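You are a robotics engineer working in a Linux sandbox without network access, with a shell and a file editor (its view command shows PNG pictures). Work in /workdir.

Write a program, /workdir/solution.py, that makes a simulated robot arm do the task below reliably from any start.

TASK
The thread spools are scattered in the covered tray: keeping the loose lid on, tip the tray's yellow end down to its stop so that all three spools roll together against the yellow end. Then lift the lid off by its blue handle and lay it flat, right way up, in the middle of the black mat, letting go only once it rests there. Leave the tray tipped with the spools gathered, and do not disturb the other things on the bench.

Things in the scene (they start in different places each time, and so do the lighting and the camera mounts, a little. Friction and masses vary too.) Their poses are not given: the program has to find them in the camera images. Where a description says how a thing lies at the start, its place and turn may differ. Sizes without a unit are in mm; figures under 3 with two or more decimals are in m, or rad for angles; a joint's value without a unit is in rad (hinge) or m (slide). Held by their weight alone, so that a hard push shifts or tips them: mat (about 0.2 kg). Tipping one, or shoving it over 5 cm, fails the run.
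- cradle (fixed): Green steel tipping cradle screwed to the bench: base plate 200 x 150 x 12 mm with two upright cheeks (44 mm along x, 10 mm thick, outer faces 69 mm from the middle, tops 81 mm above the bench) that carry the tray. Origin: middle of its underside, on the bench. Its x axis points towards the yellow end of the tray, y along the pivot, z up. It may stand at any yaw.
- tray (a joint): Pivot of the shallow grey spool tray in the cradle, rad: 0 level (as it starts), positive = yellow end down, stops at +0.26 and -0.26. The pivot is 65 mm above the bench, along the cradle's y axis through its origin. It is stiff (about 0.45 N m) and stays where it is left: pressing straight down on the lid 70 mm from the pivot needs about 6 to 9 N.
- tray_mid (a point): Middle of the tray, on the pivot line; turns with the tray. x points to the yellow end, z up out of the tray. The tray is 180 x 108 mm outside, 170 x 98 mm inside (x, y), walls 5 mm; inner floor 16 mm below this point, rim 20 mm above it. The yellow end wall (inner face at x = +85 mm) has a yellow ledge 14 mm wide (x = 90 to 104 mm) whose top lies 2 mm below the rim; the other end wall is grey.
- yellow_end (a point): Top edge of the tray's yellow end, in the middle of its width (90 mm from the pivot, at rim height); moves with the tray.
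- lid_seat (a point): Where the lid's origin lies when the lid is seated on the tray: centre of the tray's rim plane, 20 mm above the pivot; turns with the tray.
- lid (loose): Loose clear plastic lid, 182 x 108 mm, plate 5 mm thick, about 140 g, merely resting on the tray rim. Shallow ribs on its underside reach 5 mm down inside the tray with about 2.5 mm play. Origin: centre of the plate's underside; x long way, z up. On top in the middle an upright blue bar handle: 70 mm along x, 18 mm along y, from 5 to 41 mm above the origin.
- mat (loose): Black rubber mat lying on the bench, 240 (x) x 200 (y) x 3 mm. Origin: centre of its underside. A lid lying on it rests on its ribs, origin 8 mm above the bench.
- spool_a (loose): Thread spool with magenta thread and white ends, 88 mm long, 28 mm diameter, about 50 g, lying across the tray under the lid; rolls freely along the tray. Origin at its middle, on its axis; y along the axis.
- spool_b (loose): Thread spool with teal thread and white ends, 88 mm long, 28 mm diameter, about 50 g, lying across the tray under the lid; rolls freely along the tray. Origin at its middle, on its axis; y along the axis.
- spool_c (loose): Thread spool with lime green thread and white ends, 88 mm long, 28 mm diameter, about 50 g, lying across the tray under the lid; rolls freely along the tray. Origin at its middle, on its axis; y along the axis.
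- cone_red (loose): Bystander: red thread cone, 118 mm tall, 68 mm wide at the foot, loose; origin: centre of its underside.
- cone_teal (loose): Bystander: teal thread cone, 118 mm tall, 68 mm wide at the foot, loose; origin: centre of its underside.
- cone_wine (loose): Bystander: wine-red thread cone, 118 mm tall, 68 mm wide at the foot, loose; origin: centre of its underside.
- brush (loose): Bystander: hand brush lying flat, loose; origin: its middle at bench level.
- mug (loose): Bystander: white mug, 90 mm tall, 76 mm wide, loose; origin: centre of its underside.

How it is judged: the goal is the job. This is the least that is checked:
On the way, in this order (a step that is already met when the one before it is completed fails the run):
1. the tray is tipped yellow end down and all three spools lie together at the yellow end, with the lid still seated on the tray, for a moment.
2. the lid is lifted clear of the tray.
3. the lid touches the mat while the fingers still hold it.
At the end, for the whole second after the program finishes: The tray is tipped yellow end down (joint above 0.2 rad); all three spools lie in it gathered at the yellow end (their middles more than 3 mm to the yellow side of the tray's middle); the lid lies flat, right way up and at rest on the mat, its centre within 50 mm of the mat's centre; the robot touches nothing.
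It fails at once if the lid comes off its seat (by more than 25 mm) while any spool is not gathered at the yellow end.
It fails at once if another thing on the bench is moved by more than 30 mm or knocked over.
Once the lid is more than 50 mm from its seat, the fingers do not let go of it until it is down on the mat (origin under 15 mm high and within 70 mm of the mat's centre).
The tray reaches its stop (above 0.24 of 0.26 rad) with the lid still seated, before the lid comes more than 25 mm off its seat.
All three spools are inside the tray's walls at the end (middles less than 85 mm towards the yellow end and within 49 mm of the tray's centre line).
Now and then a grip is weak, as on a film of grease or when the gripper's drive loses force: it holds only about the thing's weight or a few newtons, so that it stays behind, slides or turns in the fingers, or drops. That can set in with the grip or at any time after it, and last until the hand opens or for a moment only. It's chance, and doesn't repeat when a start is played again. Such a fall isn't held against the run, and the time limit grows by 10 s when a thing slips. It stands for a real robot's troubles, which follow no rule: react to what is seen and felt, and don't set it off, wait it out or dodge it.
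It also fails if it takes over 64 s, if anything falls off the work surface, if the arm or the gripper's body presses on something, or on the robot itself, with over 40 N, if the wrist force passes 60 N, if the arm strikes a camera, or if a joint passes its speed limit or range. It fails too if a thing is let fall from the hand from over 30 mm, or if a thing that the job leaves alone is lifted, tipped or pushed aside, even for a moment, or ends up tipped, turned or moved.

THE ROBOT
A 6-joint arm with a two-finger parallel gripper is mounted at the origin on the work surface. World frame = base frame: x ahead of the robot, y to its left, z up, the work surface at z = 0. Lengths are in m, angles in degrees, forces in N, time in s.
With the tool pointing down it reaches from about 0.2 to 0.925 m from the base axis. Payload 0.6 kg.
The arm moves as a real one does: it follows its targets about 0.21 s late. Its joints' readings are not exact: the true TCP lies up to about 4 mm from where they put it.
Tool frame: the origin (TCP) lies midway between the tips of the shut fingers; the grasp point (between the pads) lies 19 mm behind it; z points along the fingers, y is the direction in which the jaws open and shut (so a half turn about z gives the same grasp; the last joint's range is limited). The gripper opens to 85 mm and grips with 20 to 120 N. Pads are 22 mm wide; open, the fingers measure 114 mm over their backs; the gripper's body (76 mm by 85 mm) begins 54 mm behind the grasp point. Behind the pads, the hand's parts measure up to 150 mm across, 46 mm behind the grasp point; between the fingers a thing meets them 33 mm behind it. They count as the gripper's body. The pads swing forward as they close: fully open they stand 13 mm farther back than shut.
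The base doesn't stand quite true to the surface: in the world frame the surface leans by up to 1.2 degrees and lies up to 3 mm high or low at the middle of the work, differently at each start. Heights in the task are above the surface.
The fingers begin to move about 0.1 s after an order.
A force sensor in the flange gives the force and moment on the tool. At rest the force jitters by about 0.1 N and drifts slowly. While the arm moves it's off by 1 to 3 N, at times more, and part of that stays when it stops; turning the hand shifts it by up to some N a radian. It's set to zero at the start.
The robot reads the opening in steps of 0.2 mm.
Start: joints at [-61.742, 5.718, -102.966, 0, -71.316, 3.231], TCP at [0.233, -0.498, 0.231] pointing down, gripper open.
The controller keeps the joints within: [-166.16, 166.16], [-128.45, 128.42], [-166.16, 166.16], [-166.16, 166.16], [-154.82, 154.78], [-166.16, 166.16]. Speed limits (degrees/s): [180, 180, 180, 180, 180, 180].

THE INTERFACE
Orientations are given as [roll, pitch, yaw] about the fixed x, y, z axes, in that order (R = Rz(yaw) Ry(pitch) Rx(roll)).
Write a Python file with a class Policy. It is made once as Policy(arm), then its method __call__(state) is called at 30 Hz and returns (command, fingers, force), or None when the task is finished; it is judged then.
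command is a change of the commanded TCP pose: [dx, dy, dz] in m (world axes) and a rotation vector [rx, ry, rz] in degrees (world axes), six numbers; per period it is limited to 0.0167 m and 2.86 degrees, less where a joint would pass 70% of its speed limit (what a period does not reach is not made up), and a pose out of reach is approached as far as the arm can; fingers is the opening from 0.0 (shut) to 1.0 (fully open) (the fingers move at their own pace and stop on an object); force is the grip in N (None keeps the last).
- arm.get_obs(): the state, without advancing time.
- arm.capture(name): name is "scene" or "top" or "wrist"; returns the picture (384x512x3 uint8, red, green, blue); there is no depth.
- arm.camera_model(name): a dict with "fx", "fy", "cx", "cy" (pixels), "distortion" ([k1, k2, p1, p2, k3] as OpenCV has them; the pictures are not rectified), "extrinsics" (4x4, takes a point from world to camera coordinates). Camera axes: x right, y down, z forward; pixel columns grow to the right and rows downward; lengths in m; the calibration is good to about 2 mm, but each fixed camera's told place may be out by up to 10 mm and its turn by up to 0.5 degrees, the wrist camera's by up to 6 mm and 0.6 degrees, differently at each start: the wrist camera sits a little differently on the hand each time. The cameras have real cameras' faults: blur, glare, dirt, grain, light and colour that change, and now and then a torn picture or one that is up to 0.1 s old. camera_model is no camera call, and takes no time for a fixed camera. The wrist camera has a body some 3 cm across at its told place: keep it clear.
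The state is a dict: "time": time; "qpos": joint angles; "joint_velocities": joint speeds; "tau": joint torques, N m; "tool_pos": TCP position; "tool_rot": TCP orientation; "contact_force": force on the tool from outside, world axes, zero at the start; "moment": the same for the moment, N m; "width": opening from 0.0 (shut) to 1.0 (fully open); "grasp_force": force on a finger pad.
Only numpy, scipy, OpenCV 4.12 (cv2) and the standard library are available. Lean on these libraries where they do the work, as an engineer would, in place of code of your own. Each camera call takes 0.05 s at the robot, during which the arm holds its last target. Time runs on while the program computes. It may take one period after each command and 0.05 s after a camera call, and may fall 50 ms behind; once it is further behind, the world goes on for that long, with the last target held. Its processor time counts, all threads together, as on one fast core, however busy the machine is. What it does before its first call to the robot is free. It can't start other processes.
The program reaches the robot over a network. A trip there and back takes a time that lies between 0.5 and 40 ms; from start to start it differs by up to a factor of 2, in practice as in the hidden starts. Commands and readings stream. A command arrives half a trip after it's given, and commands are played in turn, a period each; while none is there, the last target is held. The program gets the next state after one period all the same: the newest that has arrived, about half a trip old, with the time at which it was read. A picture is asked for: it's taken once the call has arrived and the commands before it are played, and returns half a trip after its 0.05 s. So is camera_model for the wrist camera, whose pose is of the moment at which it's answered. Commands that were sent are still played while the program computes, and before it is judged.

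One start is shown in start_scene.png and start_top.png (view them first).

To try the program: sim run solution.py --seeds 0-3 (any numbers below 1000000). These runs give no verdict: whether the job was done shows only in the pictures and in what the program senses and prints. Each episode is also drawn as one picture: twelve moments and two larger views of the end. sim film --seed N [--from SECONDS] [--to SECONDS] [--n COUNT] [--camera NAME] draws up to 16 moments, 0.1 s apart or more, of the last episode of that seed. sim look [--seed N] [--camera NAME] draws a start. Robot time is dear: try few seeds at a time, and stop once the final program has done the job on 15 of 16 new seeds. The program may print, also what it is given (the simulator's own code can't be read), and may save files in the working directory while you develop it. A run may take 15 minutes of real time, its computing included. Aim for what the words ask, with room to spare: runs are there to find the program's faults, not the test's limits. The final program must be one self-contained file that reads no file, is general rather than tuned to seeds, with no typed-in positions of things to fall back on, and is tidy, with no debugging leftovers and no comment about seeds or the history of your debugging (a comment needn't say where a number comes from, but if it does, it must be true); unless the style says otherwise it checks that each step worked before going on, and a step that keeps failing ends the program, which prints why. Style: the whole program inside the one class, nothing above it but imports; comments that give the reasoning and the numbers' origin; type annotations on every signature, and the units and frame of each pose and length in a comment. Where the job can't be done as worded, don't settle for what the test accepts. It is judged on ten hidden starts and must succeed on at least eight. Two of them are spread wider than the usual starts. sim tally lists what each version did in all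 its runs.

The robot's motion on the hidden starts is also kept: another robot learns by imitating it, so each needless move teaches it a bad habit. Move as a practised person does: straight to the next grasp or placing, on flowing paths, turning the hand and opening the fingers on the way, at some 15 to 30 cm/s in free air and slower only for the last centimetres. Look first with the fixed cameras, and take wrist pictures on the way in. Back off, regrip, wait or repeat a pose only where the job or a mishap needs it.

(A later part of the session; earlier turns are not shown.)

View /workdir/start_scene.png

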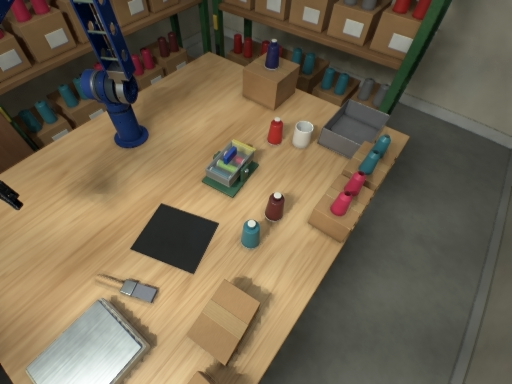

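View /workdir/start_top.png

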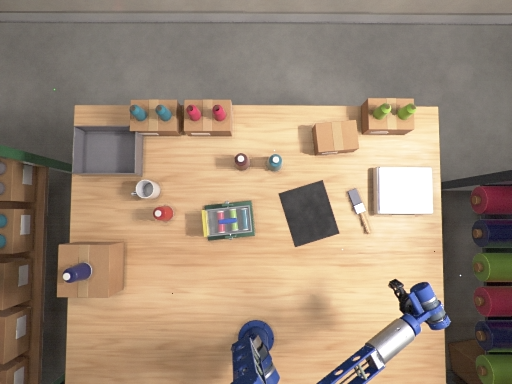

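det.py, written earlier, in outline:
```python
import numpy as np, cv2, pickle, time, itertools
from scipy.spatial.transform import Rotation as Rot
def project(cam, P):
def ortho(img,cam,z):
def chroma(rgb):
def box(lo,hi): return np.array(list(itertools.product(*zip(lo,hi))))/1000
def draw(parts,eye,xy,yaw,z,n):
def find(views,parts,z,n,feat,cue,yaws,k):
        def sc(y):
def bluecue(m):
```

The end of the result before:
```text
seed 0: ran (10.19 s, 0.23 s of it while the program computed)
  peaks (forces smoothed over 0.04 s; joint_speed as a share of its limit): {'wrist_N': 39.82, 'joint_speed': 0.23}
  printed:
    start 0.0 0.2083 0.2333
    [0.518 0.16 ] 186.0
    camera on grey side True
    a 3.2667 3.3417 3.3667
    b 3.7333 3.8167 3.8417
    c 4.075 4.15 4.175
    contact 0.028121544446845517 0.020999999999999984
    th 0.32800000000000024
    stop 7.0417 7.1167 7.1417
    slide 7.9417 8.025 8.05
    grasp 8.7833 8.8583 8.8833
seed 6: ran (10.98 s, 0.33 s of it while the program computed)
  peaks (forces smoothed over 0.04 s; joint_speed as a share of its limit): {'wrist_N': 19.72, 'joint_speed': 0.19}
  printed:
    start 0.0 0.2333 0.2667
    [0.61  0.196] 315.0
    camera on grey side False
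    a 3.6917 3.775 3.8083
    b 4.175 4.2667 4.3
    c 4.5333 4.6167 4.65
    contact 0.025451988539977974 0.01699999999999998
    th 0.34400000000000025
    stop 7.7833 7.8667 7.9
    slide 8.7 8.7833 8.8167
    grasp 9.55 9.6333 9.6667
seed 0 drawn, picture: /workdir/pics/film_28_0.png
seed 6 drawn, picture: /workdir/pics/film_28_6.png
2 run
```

```bash
cd /workdir; python3 - <<'E'
import pickle,glob,numpy as np,cv2
np.set_printoptions(precision=2,suppress=True,linewidth=200)
rows=[]
for f in sorted(glob.glob('d/m_*')):
    log,pics=pickle.load(open(f,'rb'))
    ims=[p[1][...,::-1] for p in pics[1:]]
    rows+= [np.hstack(ims[:3]),np.hstack(ims[3:])]
    for i,(st,T,ph) in enumerate(log):
        if (ph!='fly' and i%2==0) or i%10==0: print(ph,'%.3f'%st['time'],'cmdz %.1f'%(T[2,3]*1e3),(st['tool_pos']-T[:3,3])*1e3,'F',st['contact_force'],'M',st['moment'],'w %.1f'%(st['width']*85),'%.1f'%st['grasp_force'])
cv2.imwrite('m.png',np.vstack(rows))
E
```

View /workdir/m.png

View /workdir/pics/film_28_0.png

```text
fly 0.000 cmdz 231.1 [-0.25 -0.74 -0.  ] F [0. 0. 0.] M [-0. -0.  0.] w 84.9 0.0
fly 0.800 cmdz 231.2 [-13.49 -40.53  -0.09] F [-1.12 -0.41 -0.55] M [-0.04  0.03  0.01] w 57.6 0.0
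fly 1.133 cmdz 231.0 [-21.39 -66.1    0.89] F [-0.99  0.74 -0.47] M [0.   0.06 0.  ] w 47.6 0.0
fly 1.467 cmdz 229.8 [-21.34 -67.63   1.89] F [-3.24 -0.28 -0.59] M [-0.01  0.12  0.01] w 47.6 0.0
fly 1.800 cmdz 227.4 [-21.4  -67.76   2.68] F [-6.3   0.22 -0.57] M [-0.03  0.19  0.02] w 47.6 0.0
fly 2.133 cmdz 223.3 [-21.54 -67.96   3.96] F [-7.64 -0.88  0.7 ] M [-0.03  0.24  0.05] w 47.6 0.0
fly 2.467 cmdz 216.3 [-22.47 -68.02   6.17] F [-8.66 -1.54  0.04] M [-0.07  0.29  0.05] w 47.6 0.0
fly 2.800 cmdz 203.5 [-22.62 -67.91  10.97] F [-8.74 -3.33 -1.72] M [-0.12  0.34  0.07] w 47.6 0.0
fly 3.133 cmdz 175.6 [-16.75 -50.15  23.54] F [-11.27  -4.41   0.09] M [-0.14  0.37  0.09] w 47.6 0.0
fly 3.567 cmdz 137.0 [-0.42 -1.61 27.58] F [-11.57  -6.08   0.48] M [-0.16  0.4   0.11] w 47.6 0.0
fly 4.008 cmdz 106.5 [ 0.06 -0.37 19.49] F [-11.74  -4.48   0.5 ] M [-0.17  0.4   0.11] w 47.6 0.0
touch 4.075 cmdz 104.0 [ 0.53 -0.05 17.94] F [-11.18  -5.43   1.09] M [-0.16  0.4   0.11] w 47.6 0.0
touch 4.242 cmdz 102.0 [-0.13 -0.19  8.01] F [-11.27  -5.7    0.38] M [-0.18  0.39  0.09] w 47.6 0.0
touch 4.308 cmdz 100.0 [-0.3  -0.2   7.46] F [-11.37  -5.23  -0.49] M [-0.18  0.39  0.09] w 47.6 0.0
touch 4.375 cmdz 98.0 [-0.05 -0.08  7.7 ] F [-12.07  -4.87  -0.07] M [-0.18  0.41  0.1 ] w 47.6 0.0
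touch 4.442 cmdz 96.0 [0.11 0.02 7.97] F [-11.52  -5.31   0.04] M [-0.17  0.39  0.1 ] w 47.6 0.0
touch 4.508 cmdz 94.0 [0.16 0.06 8.09] F [-11.37  -5.36   0.09] M [-0.18  0.4   0.1 ] w 47.6 0.0
touch 4.575 cmdz 92.0 [0.13 0.04 8.09] F [-11.55  -5.11  -0.08] M [-0.18  0.39  0.1 ] w 47.6 0.0
touch 4.642 cmdz 90.0 [0.11 0.04 8.08] F [-11.29  -5.27   0.18] M [-0.18  0.41  0.11] w 47.6 0.0
touch 4.708 cmdz 88.0 [0.05 0.04 7.99] F [-11.84  -5.55   0.57] M [-0.17  0.4   0.1 ] w 47.6 0.0
touch 4.775 cmdz 86.0 [0.03 0.01 7.96] F [-11.94  -5.75   0.27] M [-0.17  0.39  0.1 ] w 47.6 0.0
tip 4.842 cmdz 85.5 [0.43 0.13 6.99] F [-14.43  -5.57   7.35] M [-0.02  0.88  0.16] w 47.6 3.7
tip 4.908 cmdz 85.0 [1.21 0.38 6.13] F [-13.7   -5.77   7.95] M [-0.04  0.87  0.18] w 47.6 3.9
tip 4.975 cmdz 84.5 [1.67 0.55 4.96] F [-14.43  -5.72   8.11] M [0.01 0.93 0.18] w 47.6 4.1
tip 5.042 cmdz 84.0 [1.73 0.54 3.7 ] F [-14.61  -5.49   7.32] M [0.07 0.92 0.18] w 47.6 3.9
tip 5.108 cmdz 83.5 [1.73 0.56 2.97] F [-14.63  -5.09   6.72] M [0.08 0.82 0.16] w 47.6 3.7
tip 5.175 cmdz 83.0 [1.93 0.61 2.76] F [-13.79  -5.97   6.38] M [0.07 0.71 0.15] w 47.6 3.5
tip 5.242 cmdz 82.4 [2.17 0.62 2.76] F [-12.57  -5.54   6.4 ] M [0.06 0.59 0.13] w 47.6 3.2
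tip 5.308 cmdz 81.9 [2.42 0.69 2.84] F [-11.66  -5.37   4.92] M [0.05 0.45 0.11] w 47.6 3.0
tip 5.375 cmdz 81.4 [2.74 0.76 2.96] F [-11.43  -4.55   5.  ] M [0.04 0.34 0.09] w 47.6 2.7
tip 5.442 cmdz 80.8 [3.03 0.8  3.1 ] F [-10.87  -5.06   4.88] M [0.02 0.21 0.07] w 47.6 2.5
tip 5.508 cmdz 80.3 [3.2  0.79 3.21] F [-10.61  -5.56   4.47] M [-0.01  0.18  0.05] w 47.6 2.5
tip 5.575 cmdz 79.6 [3.23 0.77 3.36] F [-10.63  -5.09   4.25] M [-0.02  0.2   0.04] w 47.6 2.4
tip 5.642 cmdz 78.8 [2.99 0.69 3.66] F [-11.04  -5.16   3.57] M [-0.05  0.25  0.04] w 47.6 2.3
tip 5.708 cmdz 78.2 [2.48 0.54 3.49] F [-9.98 -5.98  3.74] M [-0.06  0.25  0.05] w 47.6 2.2
tip 5.775 cmdz 77.6 [1.75 0.29 3.11] F [-10.47  -5.53   3.31] M [-0.05  0.27  0.06] w 47.6 2.2
tip 5.842 cmdz 77.0 [1.07 0.13 2.8 ] F [-10.2   -5.39   2.49] M [-0.05  0.3   0.06] w 47.6 2.1
tip 5.908 cmdz 76.4 [0.67 0.02 2.59] F [-10.33  -5.46   2.87] M [-0.08  0.3   0.06] w 47.6 2.1
tip 5.975 cmdz 75.9 [0.6  0.02 2.56] F [-10.33  -5.58   3.04] M [-0.08  0.3   0.06] w 47.6 2.1
tip 6.042 cmdz 75.3 [0.55 0.04 2.53] F [-10.26  -5.21   2.71] M [-0.07  0.32  0.06] w 47.6 2.1
tip 6.108 cmdz 74.7 [0.5  0.03 2.48] F [-10.58  -4.83   2.48] M [-0.06  0.32  0.06] w 47.6 2.1
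tip 6.175 cmdz 74.1 [ 0.49 -0.    2.5 ] F [-10.85  -5.1    2.88] M [-0.06  0.32  0.07] w 47.6 2.1
tip 6.242 cmdz 73.5 [ 0.41 -0.01  2.46] F [-10.99  -5.16   2.25] M [-0.07  0.33  0.05] w 47.6 2.1
tip 6.308 cmdz 72.9 [ 0.36 -0.02  2.46] F [-11.16  -5.31   2.11] M [-0.06  0.34  0.07] w 47.6 2.1
tip 6.375 cmdz 72.4 [ 0.31 -0.02  2.45] F [-10.28  -5.     1.97] M [-0.05  0.33  0.05] w 47.6 2.1
tip 6.442 cmdz 71.8 [ 0.29 -0.05  2.45] F [-10.96  -4.98   1.93] M [-0.05  0.35  0.07] w 47.6 2.1
tip 6.508 cmdz 71.2 [ 0.21 -0.12  2.41] F [-11.63  -5.38   2.07] M [-0.06  0.36  0.06] w 47.6 2.1
tip 6.575 cmdz 70.6 [ 0.34 -0.    2.65] F [-14.55  -5.91   9.01] M [0.05 0.65 0.14] w 47.6 6.0
tip 6.642 cmdz 70.0 [0.45 0.04 3.23] F [-16.59  -6.68  12.83] M [0.01 0.94 0.18] w 47.6 8.0
dwell 6.708 cmdz 69.7 [0.53 0.08 3.43] F [-19.73  -7.34  18.28] M [0.   1.26 0.24] w 47.6 11.1
dwell 6.775 cmdz 69.7 [0.56 0.11 3.36] F [-23.53  -8.6   23.21] M [0.   1.58 0.3 ] w 47.6 14.1
dwell 6.842 cmdz 69.7 [0.7  0.19 3.39] F [-25.77  -9.42  27.34] M [-0.04  1.77  0.31] w 47.6 16.4
dwell 6.908 cmdz 69.7 [0.67 0.18 3.34] F [-27.07  -9.76  29.11] M [-0.13  1.83  0.27] w 47.6 17.4
dwell 6.975 cmdz 69.7 [0.69 0.19 3.35] F [-27.66 -10.29  30.28] M [-0.17  1.89  0.27] w 47.6 18.1
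dwell 7.042 cmdz 69.7 [0.73 0.19 3.36] F [-28.36 -10.49  31.07] M [-0.19  1.97  0.27] w 47.6 18.6
dwell 7.208 cmdz 69.7 [0.73 0.25 3.36] F [-29.26 -10.67  31.89] M [-0.2   2.05  0.28] w 47.6 19.1
dwell 7.275 cmdz 69.7 [0.73 0.2  3.34] F [-29.16 -10.61  31.82] M [-0.2   2.06  0.28] w 47.6 19.2
dwell 7.342 cmdz 69.7 [0.73 0.23 3.37] F [-29.23 -10.77  32.02] M [-0.2   2.07  0.28] w 47.6 19.2
dwell 7.408 cmdz 69.7 [0.74 0.22 3.35] F [-29.45 -10.77  32.13] M [-0.21  2.07  0.28] w 47.6 19.3
slide 7.475 cmdz 70.4 [0.81 0.23 2.71] F [-29.24 -10.67  31.95] M [-0.2   2.08  0.27] w 47.6 19.3
slide 7.542 cmdz 73.9 [ 0.16  0.17 -0.88] F [-29.23 -10.36  32.2 ] M [-0.2   2.08  0.28] w 47.6 19.3
slide 7.608 cmdz 79.4 [-4.1  -0.29 -6.29] F [-27.84 -10.31  30.63] M [-0.15  1.87  0.25] w 47.6 18.5
slide 7.675 cmdz 83.7 [-10.91  -1.04 -10.29] F [-15.6   -8.77  10.58] M [-0.47  0.68 -0.01] w 47.6 7.2
slide 7.742 cmdz 87.0 [-18.5   -2.02 -13.09] F [-11.34  -4.55  -3.06] M [-0.2   0.61  0.06] w 47.6 0.0
slide 7.808 cmdz 89.7 [-24.8   -3.09 -14.04] F [-11.05  -4.76  -3.58] M [-0.22  0.63  0.05] w 47.6 0.0
slide 7.875 cmdz 91.8 [-27.33  -3.24 -12.68] F [-11.13  -4.28  -2.07] M [-0.21  0.58  0.07] w 47.6 0.0
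slide 7.942 cmdz 93.2 [-26.13  -2.86 -10.34] F [-11.81  -4.78  -1.82] M [-0.21  0.57  0.06] w 47.6 0.0
slide 8.117 cmdz 95.2 [-18.1   -1.74  -5.67] F [-11.22  -4.8   -1.98] M [-0.21  0.52  0.07] w 47.6 0.0
slide 8.183 cmdz 97.3 [-22.52  -2.33  -6.61] F [-11.69  -4.83  -2.38] M [-0.22  0.57  0.07] w 47.6 0.0
slide 8.250 cmdz 98.8 [-24.53  -2.67  -6.97] F [-11.7   -6.    -2.49] M [-0.23  0.6   0.06] w 47.6 0.0
slide 8.317 cmdz 99.8 [-22.18  -2.4   -6.07] F [-11.87  -5.68  -2.24] M [-0.21  0.57  0.07] w 47.6 0.0
slide 8.383 cmdz 99.9 [-15.92  -1.62  -4.13] F [-11.89  -5.56  -1.63] M [-0.2   0.56  0.07] w 47.6 0.0
slide 8.450 cmdz 99.9 [-9.75 -0.9  -2.35] F [-11.9   -5.25  -1.9 ] M [-0.2   0.53  0.08] w 47.6 0.0
slide 8.517 cmdz 99.9 [-5.31 -0.49 -1.19] F [-11.28  -4.55  -2.36] M [-0.21  0.53  0.07] w 47.6 0.0
slide 8.583 cmdz 99.9 [-2.87 -0.35 -0.65] F [-11.06  -4.93  -2.85] M [-0.2   0.54  0.06] w 47.6 0.0
slide 8.650 cmdz 99.9 [-1.7  -0.32 -0.41] F [-11.32  -5.9   -2.81] M [-0.21  0.55  0.07] w 47.6 0.0
slide 8.717 cmdz 99.9 [-1.17 -0.29 -0.27] F [-11.32  -5.32  -2.16] M [-0.21  0.56  0.06] w 47.6 0.0
fly 0.000 cmdz 230.4 [-0.43 -0.65 -0.  ] F [0. 0. 0.] M [ 0. -0.  0.] w 84.9 0.0
fly 0.925 cmdz 230.6 [-23.73 -36.54   0.04] F [-0.75 -0.3  -0.54] M [-0.04  0.03  0.  ] w 58.7 0.0
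fly 1.258 cmdz 230.6 [-38.82 -60.8    1.02] F [ 0.9  -1.47  1.24] M [-0.01  0.03  0.  ] w 47.6 0.0
fly 1.592 cmdz 229.8 [-39.36 -62.24   1.82] F [-1.51 -1.54  1.76] M [-0.01  0.03  0.02] w 47.6 0.0
fly 1.925 cmdz 228.2 [-39.6  -62.34   2.46] F [-1.22  0.48 -0.77] M [0.   0.05 0.  ] w 47.6 0.0
fly 2.258 cmdz 225.4 [-40.51 -62.2    3.45] F [-1.98  0.1  -0.14] M [0.01 0.05 0.  ] w 47.6 0.0
fly 2.592 cmdz 220.8 [-40.75 -62.31   5.04] F [-1.07  0.09  1.05] M [ 0.01  0.05 -0.01] w 47.6 0.0
fly 2.925 cmdz 213.5 [-40.9  -62.33   7.49] F [-2.48 -0.48 -2.21] M [ 0.01  0.06 -0.01] w 47.6 0.0
fly 3.258 cmdz 200.4 [-40.71 -61.87  12.58] F [-2.48  0.3   1.34] M [ 0.01  0.07 -0.01] w 47.6 0.0
fly 3.592 cmdz 172.2 [-28.19 -42.66  25.16] F [-2.94  0.02  0.81] M [ 0.04  0.07 -0.02] w 47.6 0.0
fly 4.042 cmdz 133.0 [-0.36 -1.53 30.07] F [-2.23  0.39  0.44] M [ 0.02  0.08 -0.03] w 47.6 0.0
fly 4.500 cmdz 105.0 [ 0.6  -0.81 20.21] F [-2.2  -0.28  0.48] M [ 0.01  0.07 -0.02] w 47.6 0.0
touch 4.683 cmdz 103.0 [ 0.32 -0.67  9.04] F [-3.12  0.21  0.38] M [ 0.02  0.08 -0.03] w 47.6 0.0
touch 4.750 cmdz 101.0 [-0.03 -0.77  7.83] F [-2.49  0.2   0.32] M [ 0.01  0.09 -0.03] w 47.6 0.0
touch 4.817 cmdz 99.0 [ 0.09 -0.69  8.06] F [-2.26  0.67  0.54] M [ 0.03  0.09 -0.04] w 47.6 0.0
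touch 4.883 cmdz 97.0 [ 0.33 -0.59  8.58] F [-2.2   0.96  0.14] M [ 0.03  0.09 -0.03] w 47.6 0.0
touch 4.950 cmdz 95.0 [ 0.51 -0.51  8.97] F [-2.54  0.65  0.44] M [ 0.02  0.09 -0.03] w 47.6 0.0
touch 5.017 cmdz 93.0 [ 0.51 -0.52  9.06] F [-2.49  0.86  0.78] M [ 0.02  0.1  -0.03] w 47.6 0.0
touch 5.083 cmdz 91.0 [ 0.45 -0.55  9.02] F [-2.15  0.21  0.19] M [ 0.01  0.09 -0.03] w 47.6 0.0
touch 5.150 cmdz 89.0 [ 0.41 -0.56  8.98] F [-2.1   0.62 -0.13] M [ 0.01  0.09 -0.03] w 47.6 0.0
touch 5.217 cmdz 87.0 [ 0.39 -0.56  8.93] F [-2.91  0.53 -0.04] M [ 0.01  0.09 -0.03] w 47.6 0.0
touch 5.283 cmdz 85.0 [ 0.35 -0.53  8.89] F [-2.42  0.74  0.2 ] M [ 0.02  0.09 -0.03] w 47.6 0.0
touch 5.350 cmdz 83.0 [ 0.34 -0.55  8.89] F [-2.22  0.62  0.11] M [ 0.02  0.11 -0.03] w 47.6 0.0
tip 5.417 cmdz 81.8 [ 0.41 -0.54  8.7 ] F [-3.78  0.01  8.14] M [-0.2   0.54 -0.05] w 47.6 3.8
tip 5.483 cmdz 81.3 [ 0.68 -0.42  8.34] F [-3.58 -1.04  8.8 ] M [-0.35  0.56 -0.03] w 47.6 3.9
tip 5.550 cmdz 80.8 [ 1.04 -0.25  7.59] F [-2.93 -1.48  9.93] M [-0.47  0.41  0.01] w 47.6 4.2
tip 5.617 cmdz 80.3 [ 1.13 -0.29  6.67] F [-1.64 -1.68  9.31] M [-0.61  0.2   0.05] w 47.6 4.3
tip 5.683 cmdz 79.8 [ 1.14 -0.18  6.12] F [-1.6  -2.04  9.26] M [-0.62  0.13  0.05] w 47.6 4.3
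tip 5.750 cmdz 79.2 [ 1.08 -0.12  5.79] F [-2.44 -1.45  8.89] M [-0.54  0.18  0.03] w 47.6 4.1
tip 5.817 cmdz 78.7 [ 0.98 -0.11  5.51] F [-2.65 -1.61  8.54] M [-0.48  0.18  0.04] w 47.6 3.9
tip 5.883 cmdz 78.2 [ 0.92 -0.05  5.27] F [-1.51 -1.02  7.52] M [-0.41  0.17  0.03] w 47.6 3.7
tip 5.950 cmdz 77.7 [0.8  0.01 5.01] F [-1.77 -0.38  7.62] M [-0.35  0.17  0.02] w 47.6 3.5
tip 6.017 cmdz 77.1 [0.66 0.12 4.84] F [-2.48 -0.9   6.93] M [-0.3   0.18  0.01] w 47.6 3.3
tip 6.083 cmdz 76.6 [0.55 0.25 4.7 ] F [-2.32 -0.48  8.02] M [-0.23  0.18 -0.  ] w 47.6 3.1
tip 6.150 cmdz 76.1 [0.41 0.32 4.54] F [-2.3   0.3   6.83] M [-0.18  0.21 -0.01] w 47.6 3.0
tip 6.217 cmdz 75.5 [0.24 0.48 4.45] F [-2.66  0.52  7.44] M [-0.13  0.24 -0.02] w 47.6 2.9
tip 6.283 cmdz 75.5 [0.14 0.55 3.83] F [-2.62  0.62  7.75] M [-0.08  0.29 -0.03] w 47.6 2.8
tip 6.350 cmdz 75.3 [0.09 0.58 3.42] F [-3.    1.25  6.8 ] M [-0.03  0.31 -0.03] w 47.6 2.7
tip 6.417 cmdz 74.7 [0.11 0.52 3.4 ] F [-3.08  1.08  6.74] M [-0.02  0.32 -0.02] w 47.6 2.6
tip 6.483 cmdz 74.1 [0.3  0.39 3.58] F [-2.99  1.09  6.04] M [-0.02  0.28 -0.03] w 47.6 2.6
tip 6.550 cmdz 73.6 [0.39 0.33 3.78] F [-3.25  0.42  6.36] M [-0.01  0.27 -0.03] w 47.6 2.5
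tip 6.617 cmdz 73.0 [0.44 0.32 3.97] F [-2.71  0.44  5.83] M [-0.04  0.25 -0.03] w 47.6 2.5
tip 6.683 cmdz 72.4 [0.41 0.29 4.04] F [-2.57  0.97  6.01] M [-0.04  0.24 -0.02] w 47.6 2.4
tip 6.750 cmdz 71.8 [0.41 0.27 4.08] F [-2.32  1.34  6.11] M [-0.06  0.22 -0.03] w 47.6 2.5
tip 6.817 cmdz 71.2 [0.43 0.28 4.02] F [-2.23  1.14  6.69] M [-0.02  0.22 -0.04] w 47.6 2.4
tip 6.883 cmdz 70.7 [0.44 0.26 3.99] F [-2.34  0.91  6.47] M [-0.    0.2  -0.04] w 47.6 2.5
tip 6.950 cmdz 70.1 [0.47 0.16 3.9 ] F [-2.25  1.25  6.96] M [-0.02  0.19 -0.04] w 47.6 2.5
tip 7.017 cmdz 69.5 [0.5  0.07 3.84] F [-2.5   1.03  6.87] M [-0.02  0.18 -0.03] w 47.6 2.5
tip 7.083 cmdz 68.9 [0.5  0.01 3.79] F [-2.75  0.97  6.78] M [-0.02  0.17 -0.03] w 47.6 2.5
tip 7.150 cmdz 68.3 [ 0.58 -0.11  4.08] F [-2.44  0.38  9.9 ] M [-0.04  0.36 -0.01] w 47.6 4.1
tip 7.217 cmdz 67.8 [ 0.84 -0.23  4.57] F [-2.58  0.12 10.54] M [-0.09  0.45  0.02] w 47.6 4.4
tip 7.283 cmdz 67.2 [ 1.09 -0.33  5.07] F [-2.47 -0.2  12.31] M [-0.11  0.52  0.02] w 47.6 5.1
tip 7.350 cmdz 66.6 [ 1.37 -0.38  5.62] F [-3.01 -0.01 13.93] M [-0.11  0.63  0.03] w 47.6 5.8
tip 7.417 cmdz 66.0 [ 1.6  -0.45  6.08] F [-2.62  0.07 15.38] M [-0.12  0.72  0.04] w 47.6 6.5
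dwell 7.483 cmdz 66.0 [ 1.81 -0.54  6.04] F [-3.1  -1.   16.91] M [-0.09  0.96  0.07] w 47.6 7.4
dwell 7.550 cmdz 66.0 [ 1.86 -0.52  6.07] F [-3.85 -0.91 18.6 ] M [-0.04  1.14  0.09] w 47.6 8.3
dwell 7.617 cmdz 66.0 [ 1.88 -0.55  6.05] F [-4.46 -0.81 20.29] M [0.02 1.35 0.11] w 47.6 9.0
dwell 7.683 cmdz 66.0 [ 1.87 -0.56  6.03] F [-4.54 -0.4  21.23] M [0.05 1.47 0.13] w 47.6 9.3
dwell 7.750 cmdz 66.0 [ 1.88 -0.55  6.06] F [-4.76 -0.53 21.54] M [0.05 1.51 0.12] w 47.6 9.4
dwell 7.933 cmdz 66.0 [ 1.86 -0.53  6.06] F [-4.85 -0.76 21.51] M [0.02 1.49 0.12] w 47.6 9.3
dwell 8.000 cmdz 66.0 [ 1.86 -0.53  6.07] F [-4.83 -0.76 21.46] M [0.02 1.49 0.14] w 47.6 9.3
dwell 8.067 cmdz 66.0 [ 1.87 -0.51  6.07] F [-4.94 -0.74 21.28] M [0.02 1.49 0.13] w 47.6 9.3
dwell 8.133 cmdz 66.0 [ 1.84 -0.52  6.06] F [-4.9  -0.7  21.45] M [0.01 1.49 0.13] w 47.6 9.3
dwell 8.200 cmdz 66.0 [ 1.87 -0.52  6.07] F [-4.85 -0.84 21.39] M [0.   1.49 0.13] w 47.6 9.3
slide 8.267 cmdz 67.8 [ 1.81 -0.47  4.26] F [-4.87 -0.77 21.61] M [0.01 1.49 0.13] w 47.6 9.3
slide 8.333 cmdz 72.4 [ 2.83 -1.5  -0.28] F [-5.04 -0.71 21.46] M [0.02 1.49 0.13] w 47.6 9.3
slide 8.400 cmdz 78.0 [ 6.7  -5.33 -5.91] F [-4.92 -0.2  20.37] M [0.05 1.48 0.12] w 47.6 8.8
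slide 8.467 cmdz 82.1 [ 11.59 -10.27  -9.89] F [-3.98  0.77 14.42] M [ 0.09  0.93 -0.01] w 47.6 6.1
slide 8.533 cmdz 85.2 [ 16.47 -15.34 -12.74] F [-0.82 -0.27  3.93] M [-0.33 -0.23  0.  ] w 47.6 1.2
slide 8.600 cmdz 87.8 [ 18.05 -18.85 -13.94] F [-3.04  0.66  1.19] M [-0.15 -0.05 -0.02] w 47.6 0.0
slide 8.667 cmdz 89.6 [ 17.56 -19.48 -12.75] F [-2.38  0.23  1.49] M [-0.12 -0.03 -0.02] w 47.6 0.0
slide 8.850 cmdz 91.7 [ 11.33 -11.45  -4.65] F [-3.29  0.7   2.05] M [-0.08  0.02 -0.01] w 47.6 0.0
slide 8.917 cmdz 93.7 [ 14.17 -13.88  -4.74] F [-2.8   0.68  1.46] M [-0.09 -0.02 -0.02] w 47.6 0.0
slide 8.983 cmdz 95.6 [ 16.91 -16.61  -5.52] F [-1.91  0.95  1.47] M [-0.11 -0.04 -0.05] w 47.6 0.0
slide 9.050 cmdz 96.8 [ 16.88 -16.94  -5.74] F [-2.07  0.03  1.24] M [-0.11 -0.04 -0.02] w 47.6 0.0
slide 9.117 cmdz 97.3 [ 13.91 -14.49  -4.77] F [-2.65  0.81  0.75] M [-0.11 -0.03 -0.02] w 47.6 0.0
slide 9.183 cmdz 97.3 [  9.5  -10.16  -3.  ] F [-2.38 -0.19  1.72] M [-0.1  -0.02 -0.01] w 47.6 0.0
slide 9.250 cmdz 97.3 [ 5.76 -6.19 -1.29] F [-3.04 -0.15  1.16] M [-0.08  0.01 -0.01] w 47.6 0.0
slide 9.317 cmdz 97.3 [ 3.33 -3.52 -0.07] F [-1.91  0.42  1.67] M [-0.09 -0.01 -0.01] w 47.6 0.0
slide 9.383 cmdz 97.3 [ 1.97 -2.06  0.54] F [-2.09  0.13  0.66] M [-0.1  -0.02 -0.  ] w 47.6 0.0
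slide 9.450 cmdz 97.3 [ 1.28 -1.34  0.75] F [-2.3   0.43  0.87] M [-0.11 -0.02 -0.  ] w 47.6 0.0
slide 9.517 cmdz 97.3 [ 0.9  -1.06  0.78] F [-2.43  0.04  0.99] M [-0.11 -0.02 -0.01] w 47.6 0.0
```

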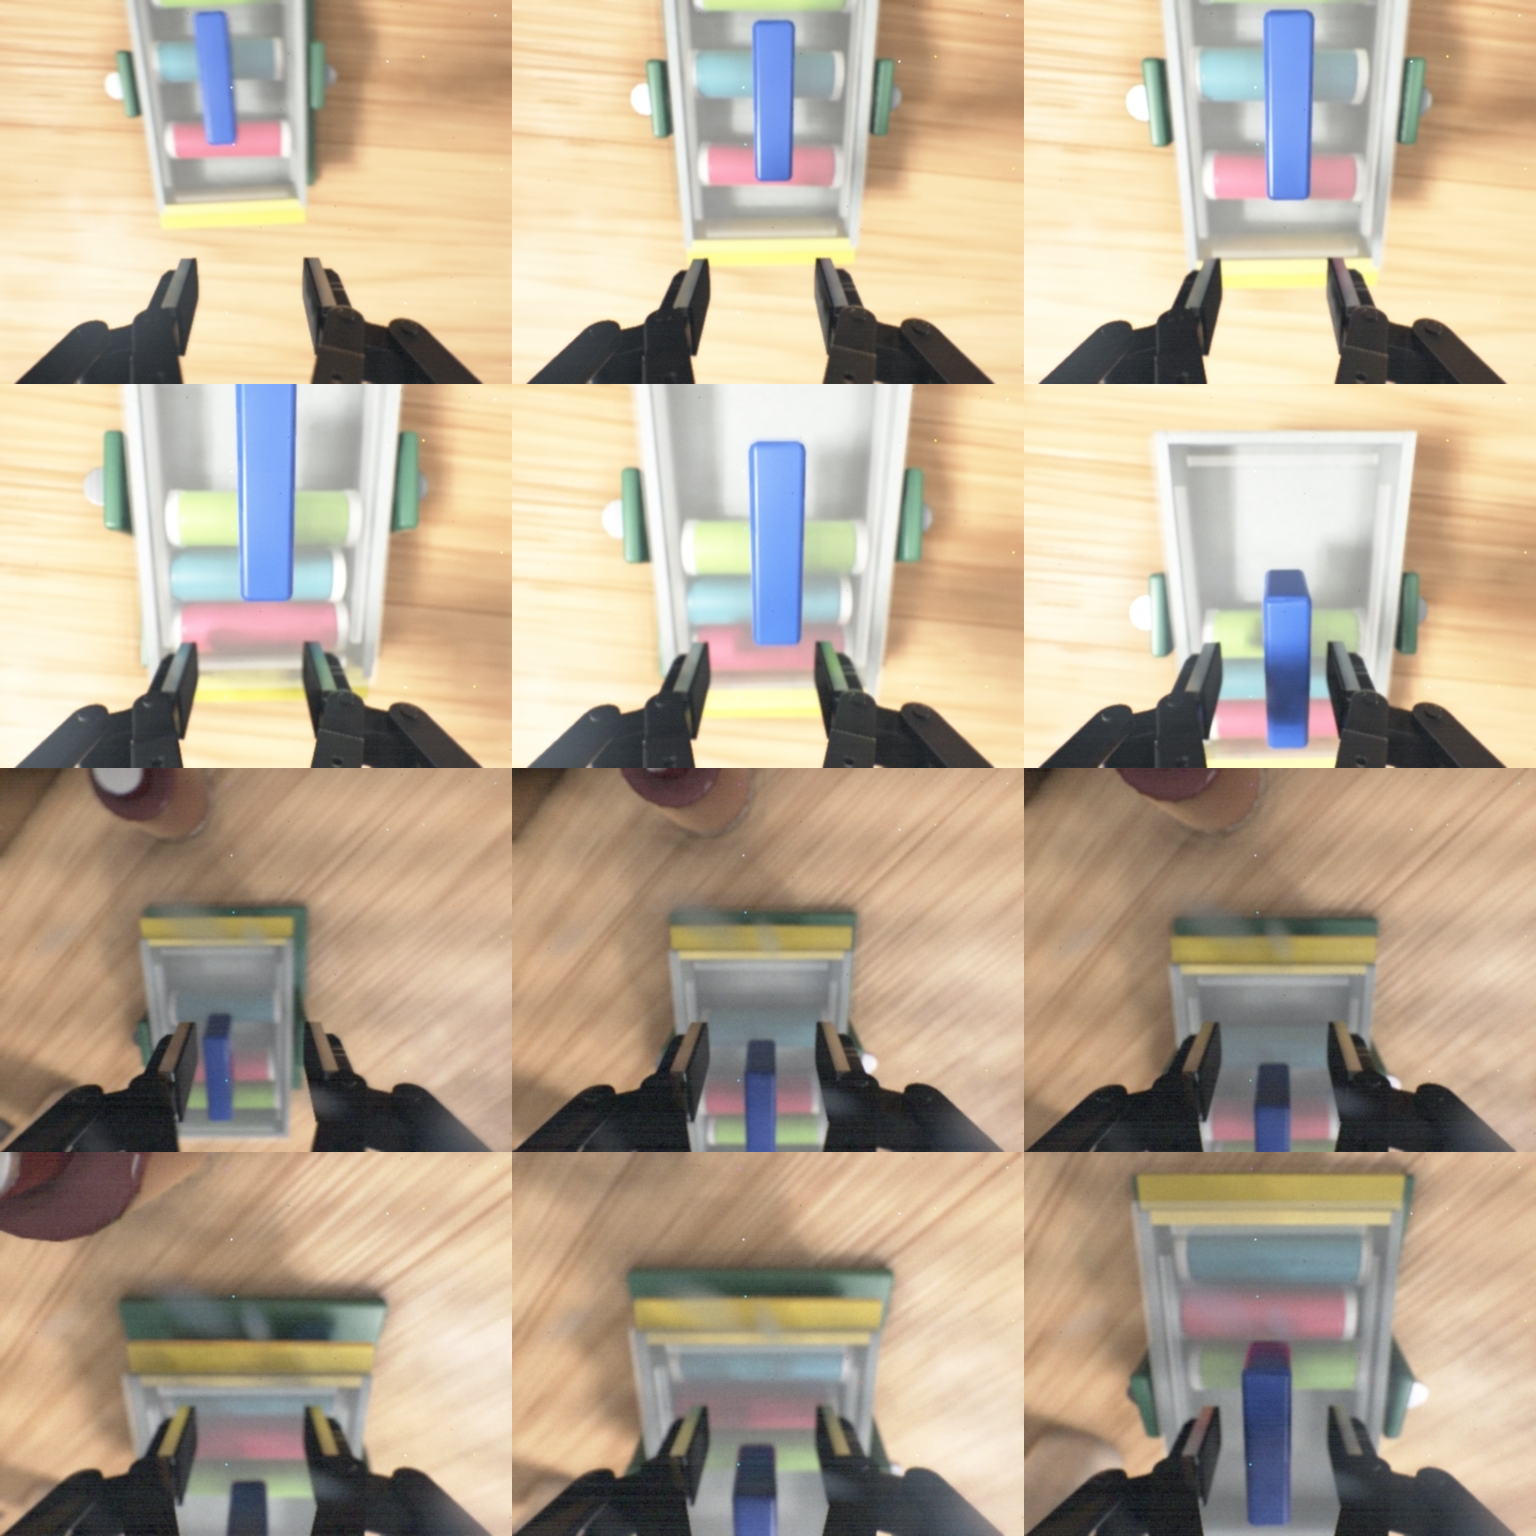

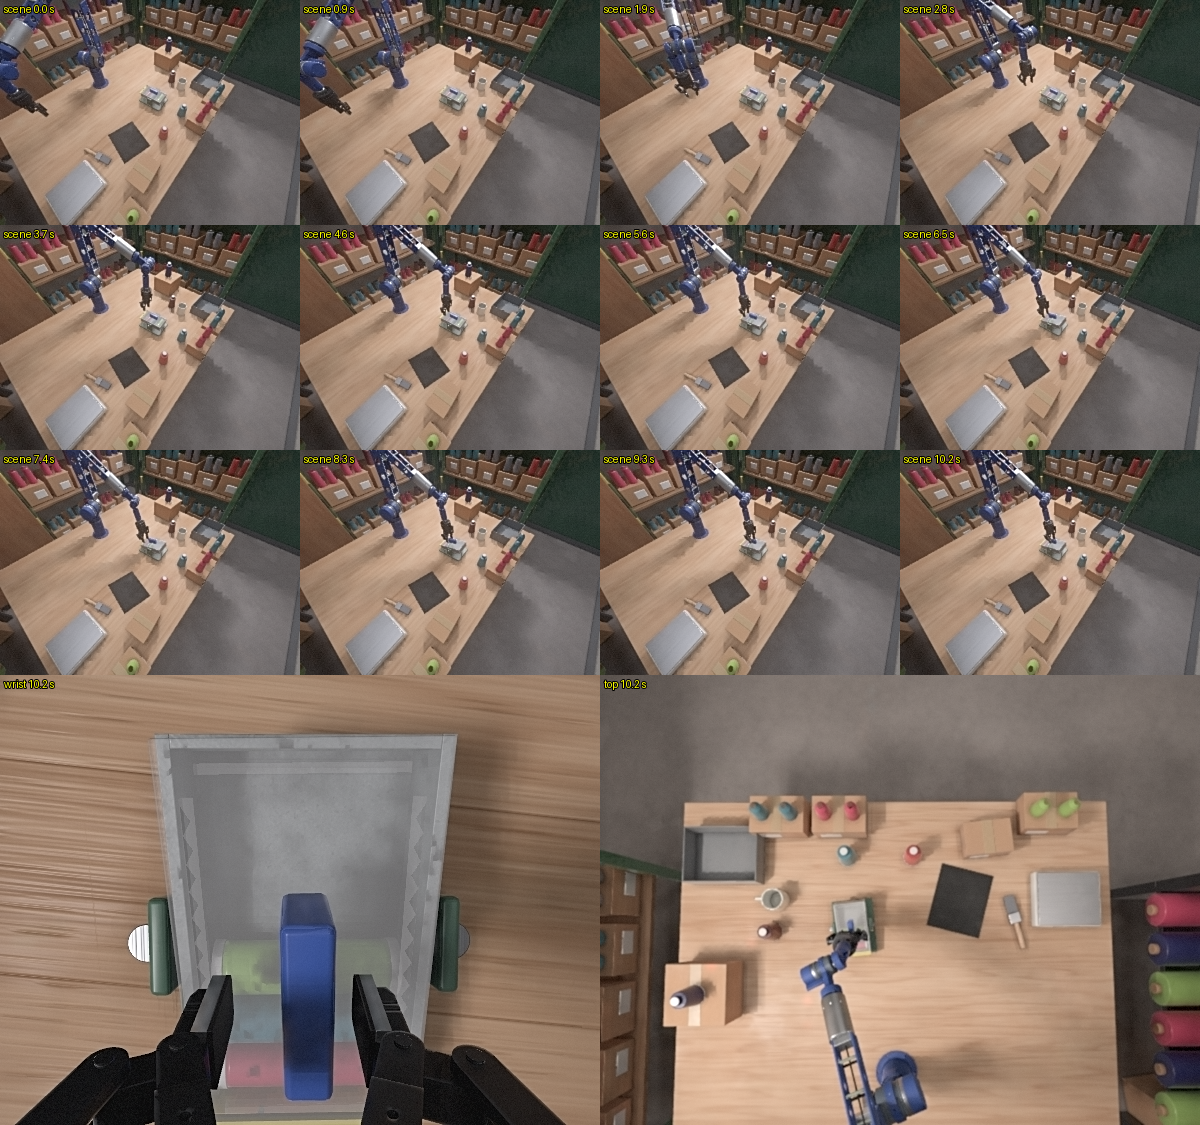

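```bash
cd /workdir; cat > solution.py <<'E'
import itertools
from typing import Any, Callable, Generator, NamedTuple, Optional, Sequence

import cv2
import numpy as np
from scipy.interpolate import BSpline
from scipy.optimize import least_squares
from scipy.spatial.transform import Rotation


class Policy:
    """Tips the spool tray by pressing on its lid, then lays the lid on the mat.

    The half-open fingers press near the lid's yellow end and follow the tray's arc to the stop.
    From there they slide along either side of the handle and shut, so the hand never has to rise
    and come back between the two jobs.

    Lengths are in m, angles in rad, forces in N and times in s unless a comment says otherwise.
    A pose is a 4x4 matrix taking points from the named thing's frame to the world (base) frame.
    "Pivot" is the frame of the level tray: origin on the pivot line, x to the yellow end, z up.
    """

    Command = tuple[np.ndarray, float, float]
    Motion = Generator[Command, None, Any]
    Solid = tuple[tuple[float, ...], tuple[float, ...], tuple[int, ...]]

    class Failure(Exception):
        """A step that keeps failing; the text says why."""

    class Shot(NamedTuple):
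        """A picture and the camera that took it."""

        rgb: np.ndarray  # float32, 0 to 255
        lens: dict[str, Any]  # as camera_model gives it
        pose: np.ndarray  # the camera in the world

    # From the task's description.
    PERIOD = 1 / 30
    PIVOT_HEIGHT = 0.065  # above the bench
    SEAT_HEIGHT = 0.020  # lid origin above the pivot
    PLATE = 0.005  # lid plate's top above the lid origin
    STOP_TILT = 0.26
    REST_HEIGHT = 0.008  # lid origin above the bench when the lid lies on the mat
    HANDLE = ((-0.035, -0.009, 0.005), (0.035, 0.009, 0.041))  # opposite corners, lid frame
    STROKE = 0.085  # the gripper's full opening

    # What the fixed cameras should see, as boxes painted bottom to top: opposite corners in the
    # thing's frame (sizes from the task) and a rough colour (red, green, blue; from pictures).
    WOOD = (215, 170, 120)
    CRADLE_LOOK = (
        ((-0.100, -0.075, 0.0), (0.100, 0.075, 0.012), (50, 105, 80)),
        ((-0.090, -0.054, 0.045), (0.090, 0.054, 0.090), (140, 142, 135)),
        ((0.087, -0.054, 0.078), (0.104, 0.054, 0.084), (225, 205, 70)),
        ((-0.035, -0.009, 0.090), (0.035, 0.009, 0.126), (50, 75, 190)),
    )
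    MAT_LOOK = (((-0.120, -0.100, 0.0), (0.120, 0.100, 0.003), (30, 30, 30)),)
    CELL = 0.004  # of the bench maps; about one pixel of the top camera

    # Chosen.
    OPENING = 0.048  # 15 mm either side of the handle, and both tips well inside the lid's width
    TIP_SETBACK = 0.003  # of the tips behind the TCP at that opening (13 mm when fully open)
    PRESS_X = 0.068  # pivot frame; the 22 mm pads stay inside the rim, so the lid cannot see-saw
    GRASP_Z = 0.010  # TCP above the lid origin: the pads take 31 of the handle's 36 mm
    GRIP = 50.0  # the lid weighs 1.4 N
    CARRY_HEIGHT = 0.155  # of the lid origin: clears the cones (118 mm) even if the lid slides
    FREE_SPEED = 0.28  # m/s
    TURN_RADIUS = 0.22  # a turn of 1 rad is timed like this much travel: 73 deg/s at FREE_SPEED
    CREEP = 0.015  # m/s when feeling for something rigid: the arm gives only 0.1 to 0.3 mm per N
    TRIES = 4

    def __init__(self, arm: Any) -> None:
        cv2.setNumThreads(1)
        self.arm = arm
        self.state: dict[str, Any] = {}
        self.target = np.eye(4)  # commanded TCP pose
        self.speed = 0.0  # m/s along the commanded path, carried from one leg into the next
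        self.opening = self.STROKE  # commanded
        self.wrist_lens: dict[str, Any] = {}
        self.mount = np.eye(4)  # wrist camera in the tool frame
        self.hold = np.eye(4)  # the TCP's turn in the lid frame: down, and one of two ways round
        # World x and y of the bench maps' cells: what the arm can reach ahead of itself.
        self.map_x, self.map_y = np.meshgrid(
            np.arange(0.0, 1.05, self.CELL), np.arange(-0.8, 0.8, self.CELL))
        self.job = self._job()

    def __call__(self, state: dict[str, Any]) -> Optional[Command]:
        self.state = state
        try:
            return next(self.job, None)
        except self.Failure as why:
            print(f"Stopped: {why}.")
            return None

    # ---------------------------------------------------------------- the job

    def _job(self) -> Motion:
        self.target = self._tool()
        pivot, mat = self._survey()
        self._calibrate_wrist()

        seen = yield from self._approach(pivot)
        # The fixed cameras are out by much the same at the mat as at the cradle.
        mat[:2, 3] += seen[:2, 3] - pivot[:2, 3]
        pivot = yield from self._tip(seen)
        mat[2, 3] = pivot[2, 3] - self.PIVOT_HEIGHT
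        lid = yield from self._slide_to_handle(pivot)

        for _ in range(self.TRIES):
            if (yield from self._grip(lid)):
                yield from self._carry(lid, mat)
            lid = yield from self._find_lid(lid) if False else self._noop(lid)
            return
E
cat > cal.py <<'E'
import numpy as np,cv2,pickle
from det import project
from scipy.spatial.transform import Rotation as Rot
np.set_printoptions(precision=2,suppress=True)
out=[];res=[]
for s in range(24):
    d=pickle.load(open(f'd/s{s}.pkl','rb')); im,cam=d['wrist']; st=d['st']
    T=np.eye(4);T[:3,:3]=Rot.from_euler('xyz',st['tool_rot'],degrees=True).as_matrix();T[:3,3]=st['tool_pos']
    M=np.linalg.inv(cam['extrinsics']@T)
    if s==0: print(M*1000)
    g=np.log(im.astype(np.float32).mean(2)+30)
    gx=cv2.Sobel(g,cv2.CV_32F,1,0);gy=cv2.Sobel(g,cv2.CV_32F,0,1)
    out0=np.array([[11,49,-13],[11,42.5,-13],[-11,42.5,-13],[-11,42.5,-45]])/1e3
    def polys(sh):
        M2=M.copy();M2[:3,3]+=M[:3,:3]@sh; c=dict(cam,extrinsics=np.linalg.inv(M2)); return [project(c,out0*[1,k,1]) for k in(1,-1)]
    best=None
    for dz in np.arange(-8,8.1,1)/1e3:
        K=np.zeros((384,512,2),np.float32)
        for k,p in zip((1,-1),polys([0,0,dz])):
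            for a,b in zip(p,p[1:]):
                t=(b-a)/np.linalg.norm(b-a); n=np.array([-t[1],t[0]])*k
                for q in np.linspace(a,b,int(np.linalg.norm(b-a)))[1:-1]:
                    K[int(round(q[1])),int(round(q[0]))]=n
        r,c=np.nonzero(K.any(2)); r0,r1,c0,c1=r.min(),r.max()+1,c.min(),c.max()+1
        S=cv2.matchTemplate(np.dstack([gx,gy])[r0-22:r1+22,c0-22:c1+22],K[r0:r1,c0:c1],cv2.TM_CCORR)/len(r)
        _,v,_,l=cv2.minMaxLoc(S)
        if best is None or v>best[0]: best=(v,np.array([-(l[0]-22)*.15/346,-(l[1]-22)*.15/346,dz]))
    print(s,'%.2f'%best[0],best[1]*1e3); res.append(best[1]*1e3)
    o=cv2.resize(im[...,::-1],None,fx=2,fy=2)
    for p in polys(best[1]): cv2.polylines(o,[np.round(p*2+.5).astype(np.int32)],False,(0,255,0),1)
    out.append(np.hstack([o[490:720,220:380],o[490:720,640:800]]))
print(np.mean(res,0),np.std(res,0))
cv2.imwrite('m.png',np.vstack([np.hstack(out[i:i+4]) for i in range(0,24,4)]))
E
python3 cal.py
```

View /workdir/m.png

```text
[[  -1.12 -944.68 -327.98   85.38]
 [1000.     -1.32    0.38    4.63]
 [  -0.79 -327.98  944.69 -141.32]
 [   0.      0.      0.   1000.  ]]
0 1.71 [-2.17 -2.17  2.  ]
1 1.72 [ 4.34 -0.87  1.  ]
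2 1.54 [-0.87 -2.6  -1.  ]
3 2.15 [0.   1.73 4.  ]
4 2.03 [ 0.    4.34 -2.  ]
5 1.94 [-1.3   6.94  0.  ]
6 1.61 [-1.73  0.43  5.  ]
7 2.38 [1.73 1.3  3.  ]
8 2.09 [2.6  0.43 1.  ]
9 1.23 [-2.6   0.87  2.  ]
10 2.91 [ 3.9  -0.87 -2.  ]
11 2.68 [-1.73 -2.17 -2.  ]
12 2.05 [0.87 2.6  6.  ]
13 2.53 [-3.03  0.87  4.  ]
14 1.90 [-1.3  -1.73  2.  ]
15 1.65 [6.07 2.17 5.  ]
16 2.04 [ 1.3 -2.6  4. ]
17 1.98 [1.3  4.77 6.  ]
18 1.17 [-0.87 -3.47  4.  ]
19 1.75 [3.47 0.43 1.  ]
20 2.51 [-0.43  1.3   4.  ]
21 2.11 [0.   3.47 3.  ]
22 1.95 [-0.87  0.   -1.  ]
23 2.61 [-0.43 -0.87  6.  ]
[0.34 0.6  2.29] [2.3  2.53 2.57]
```

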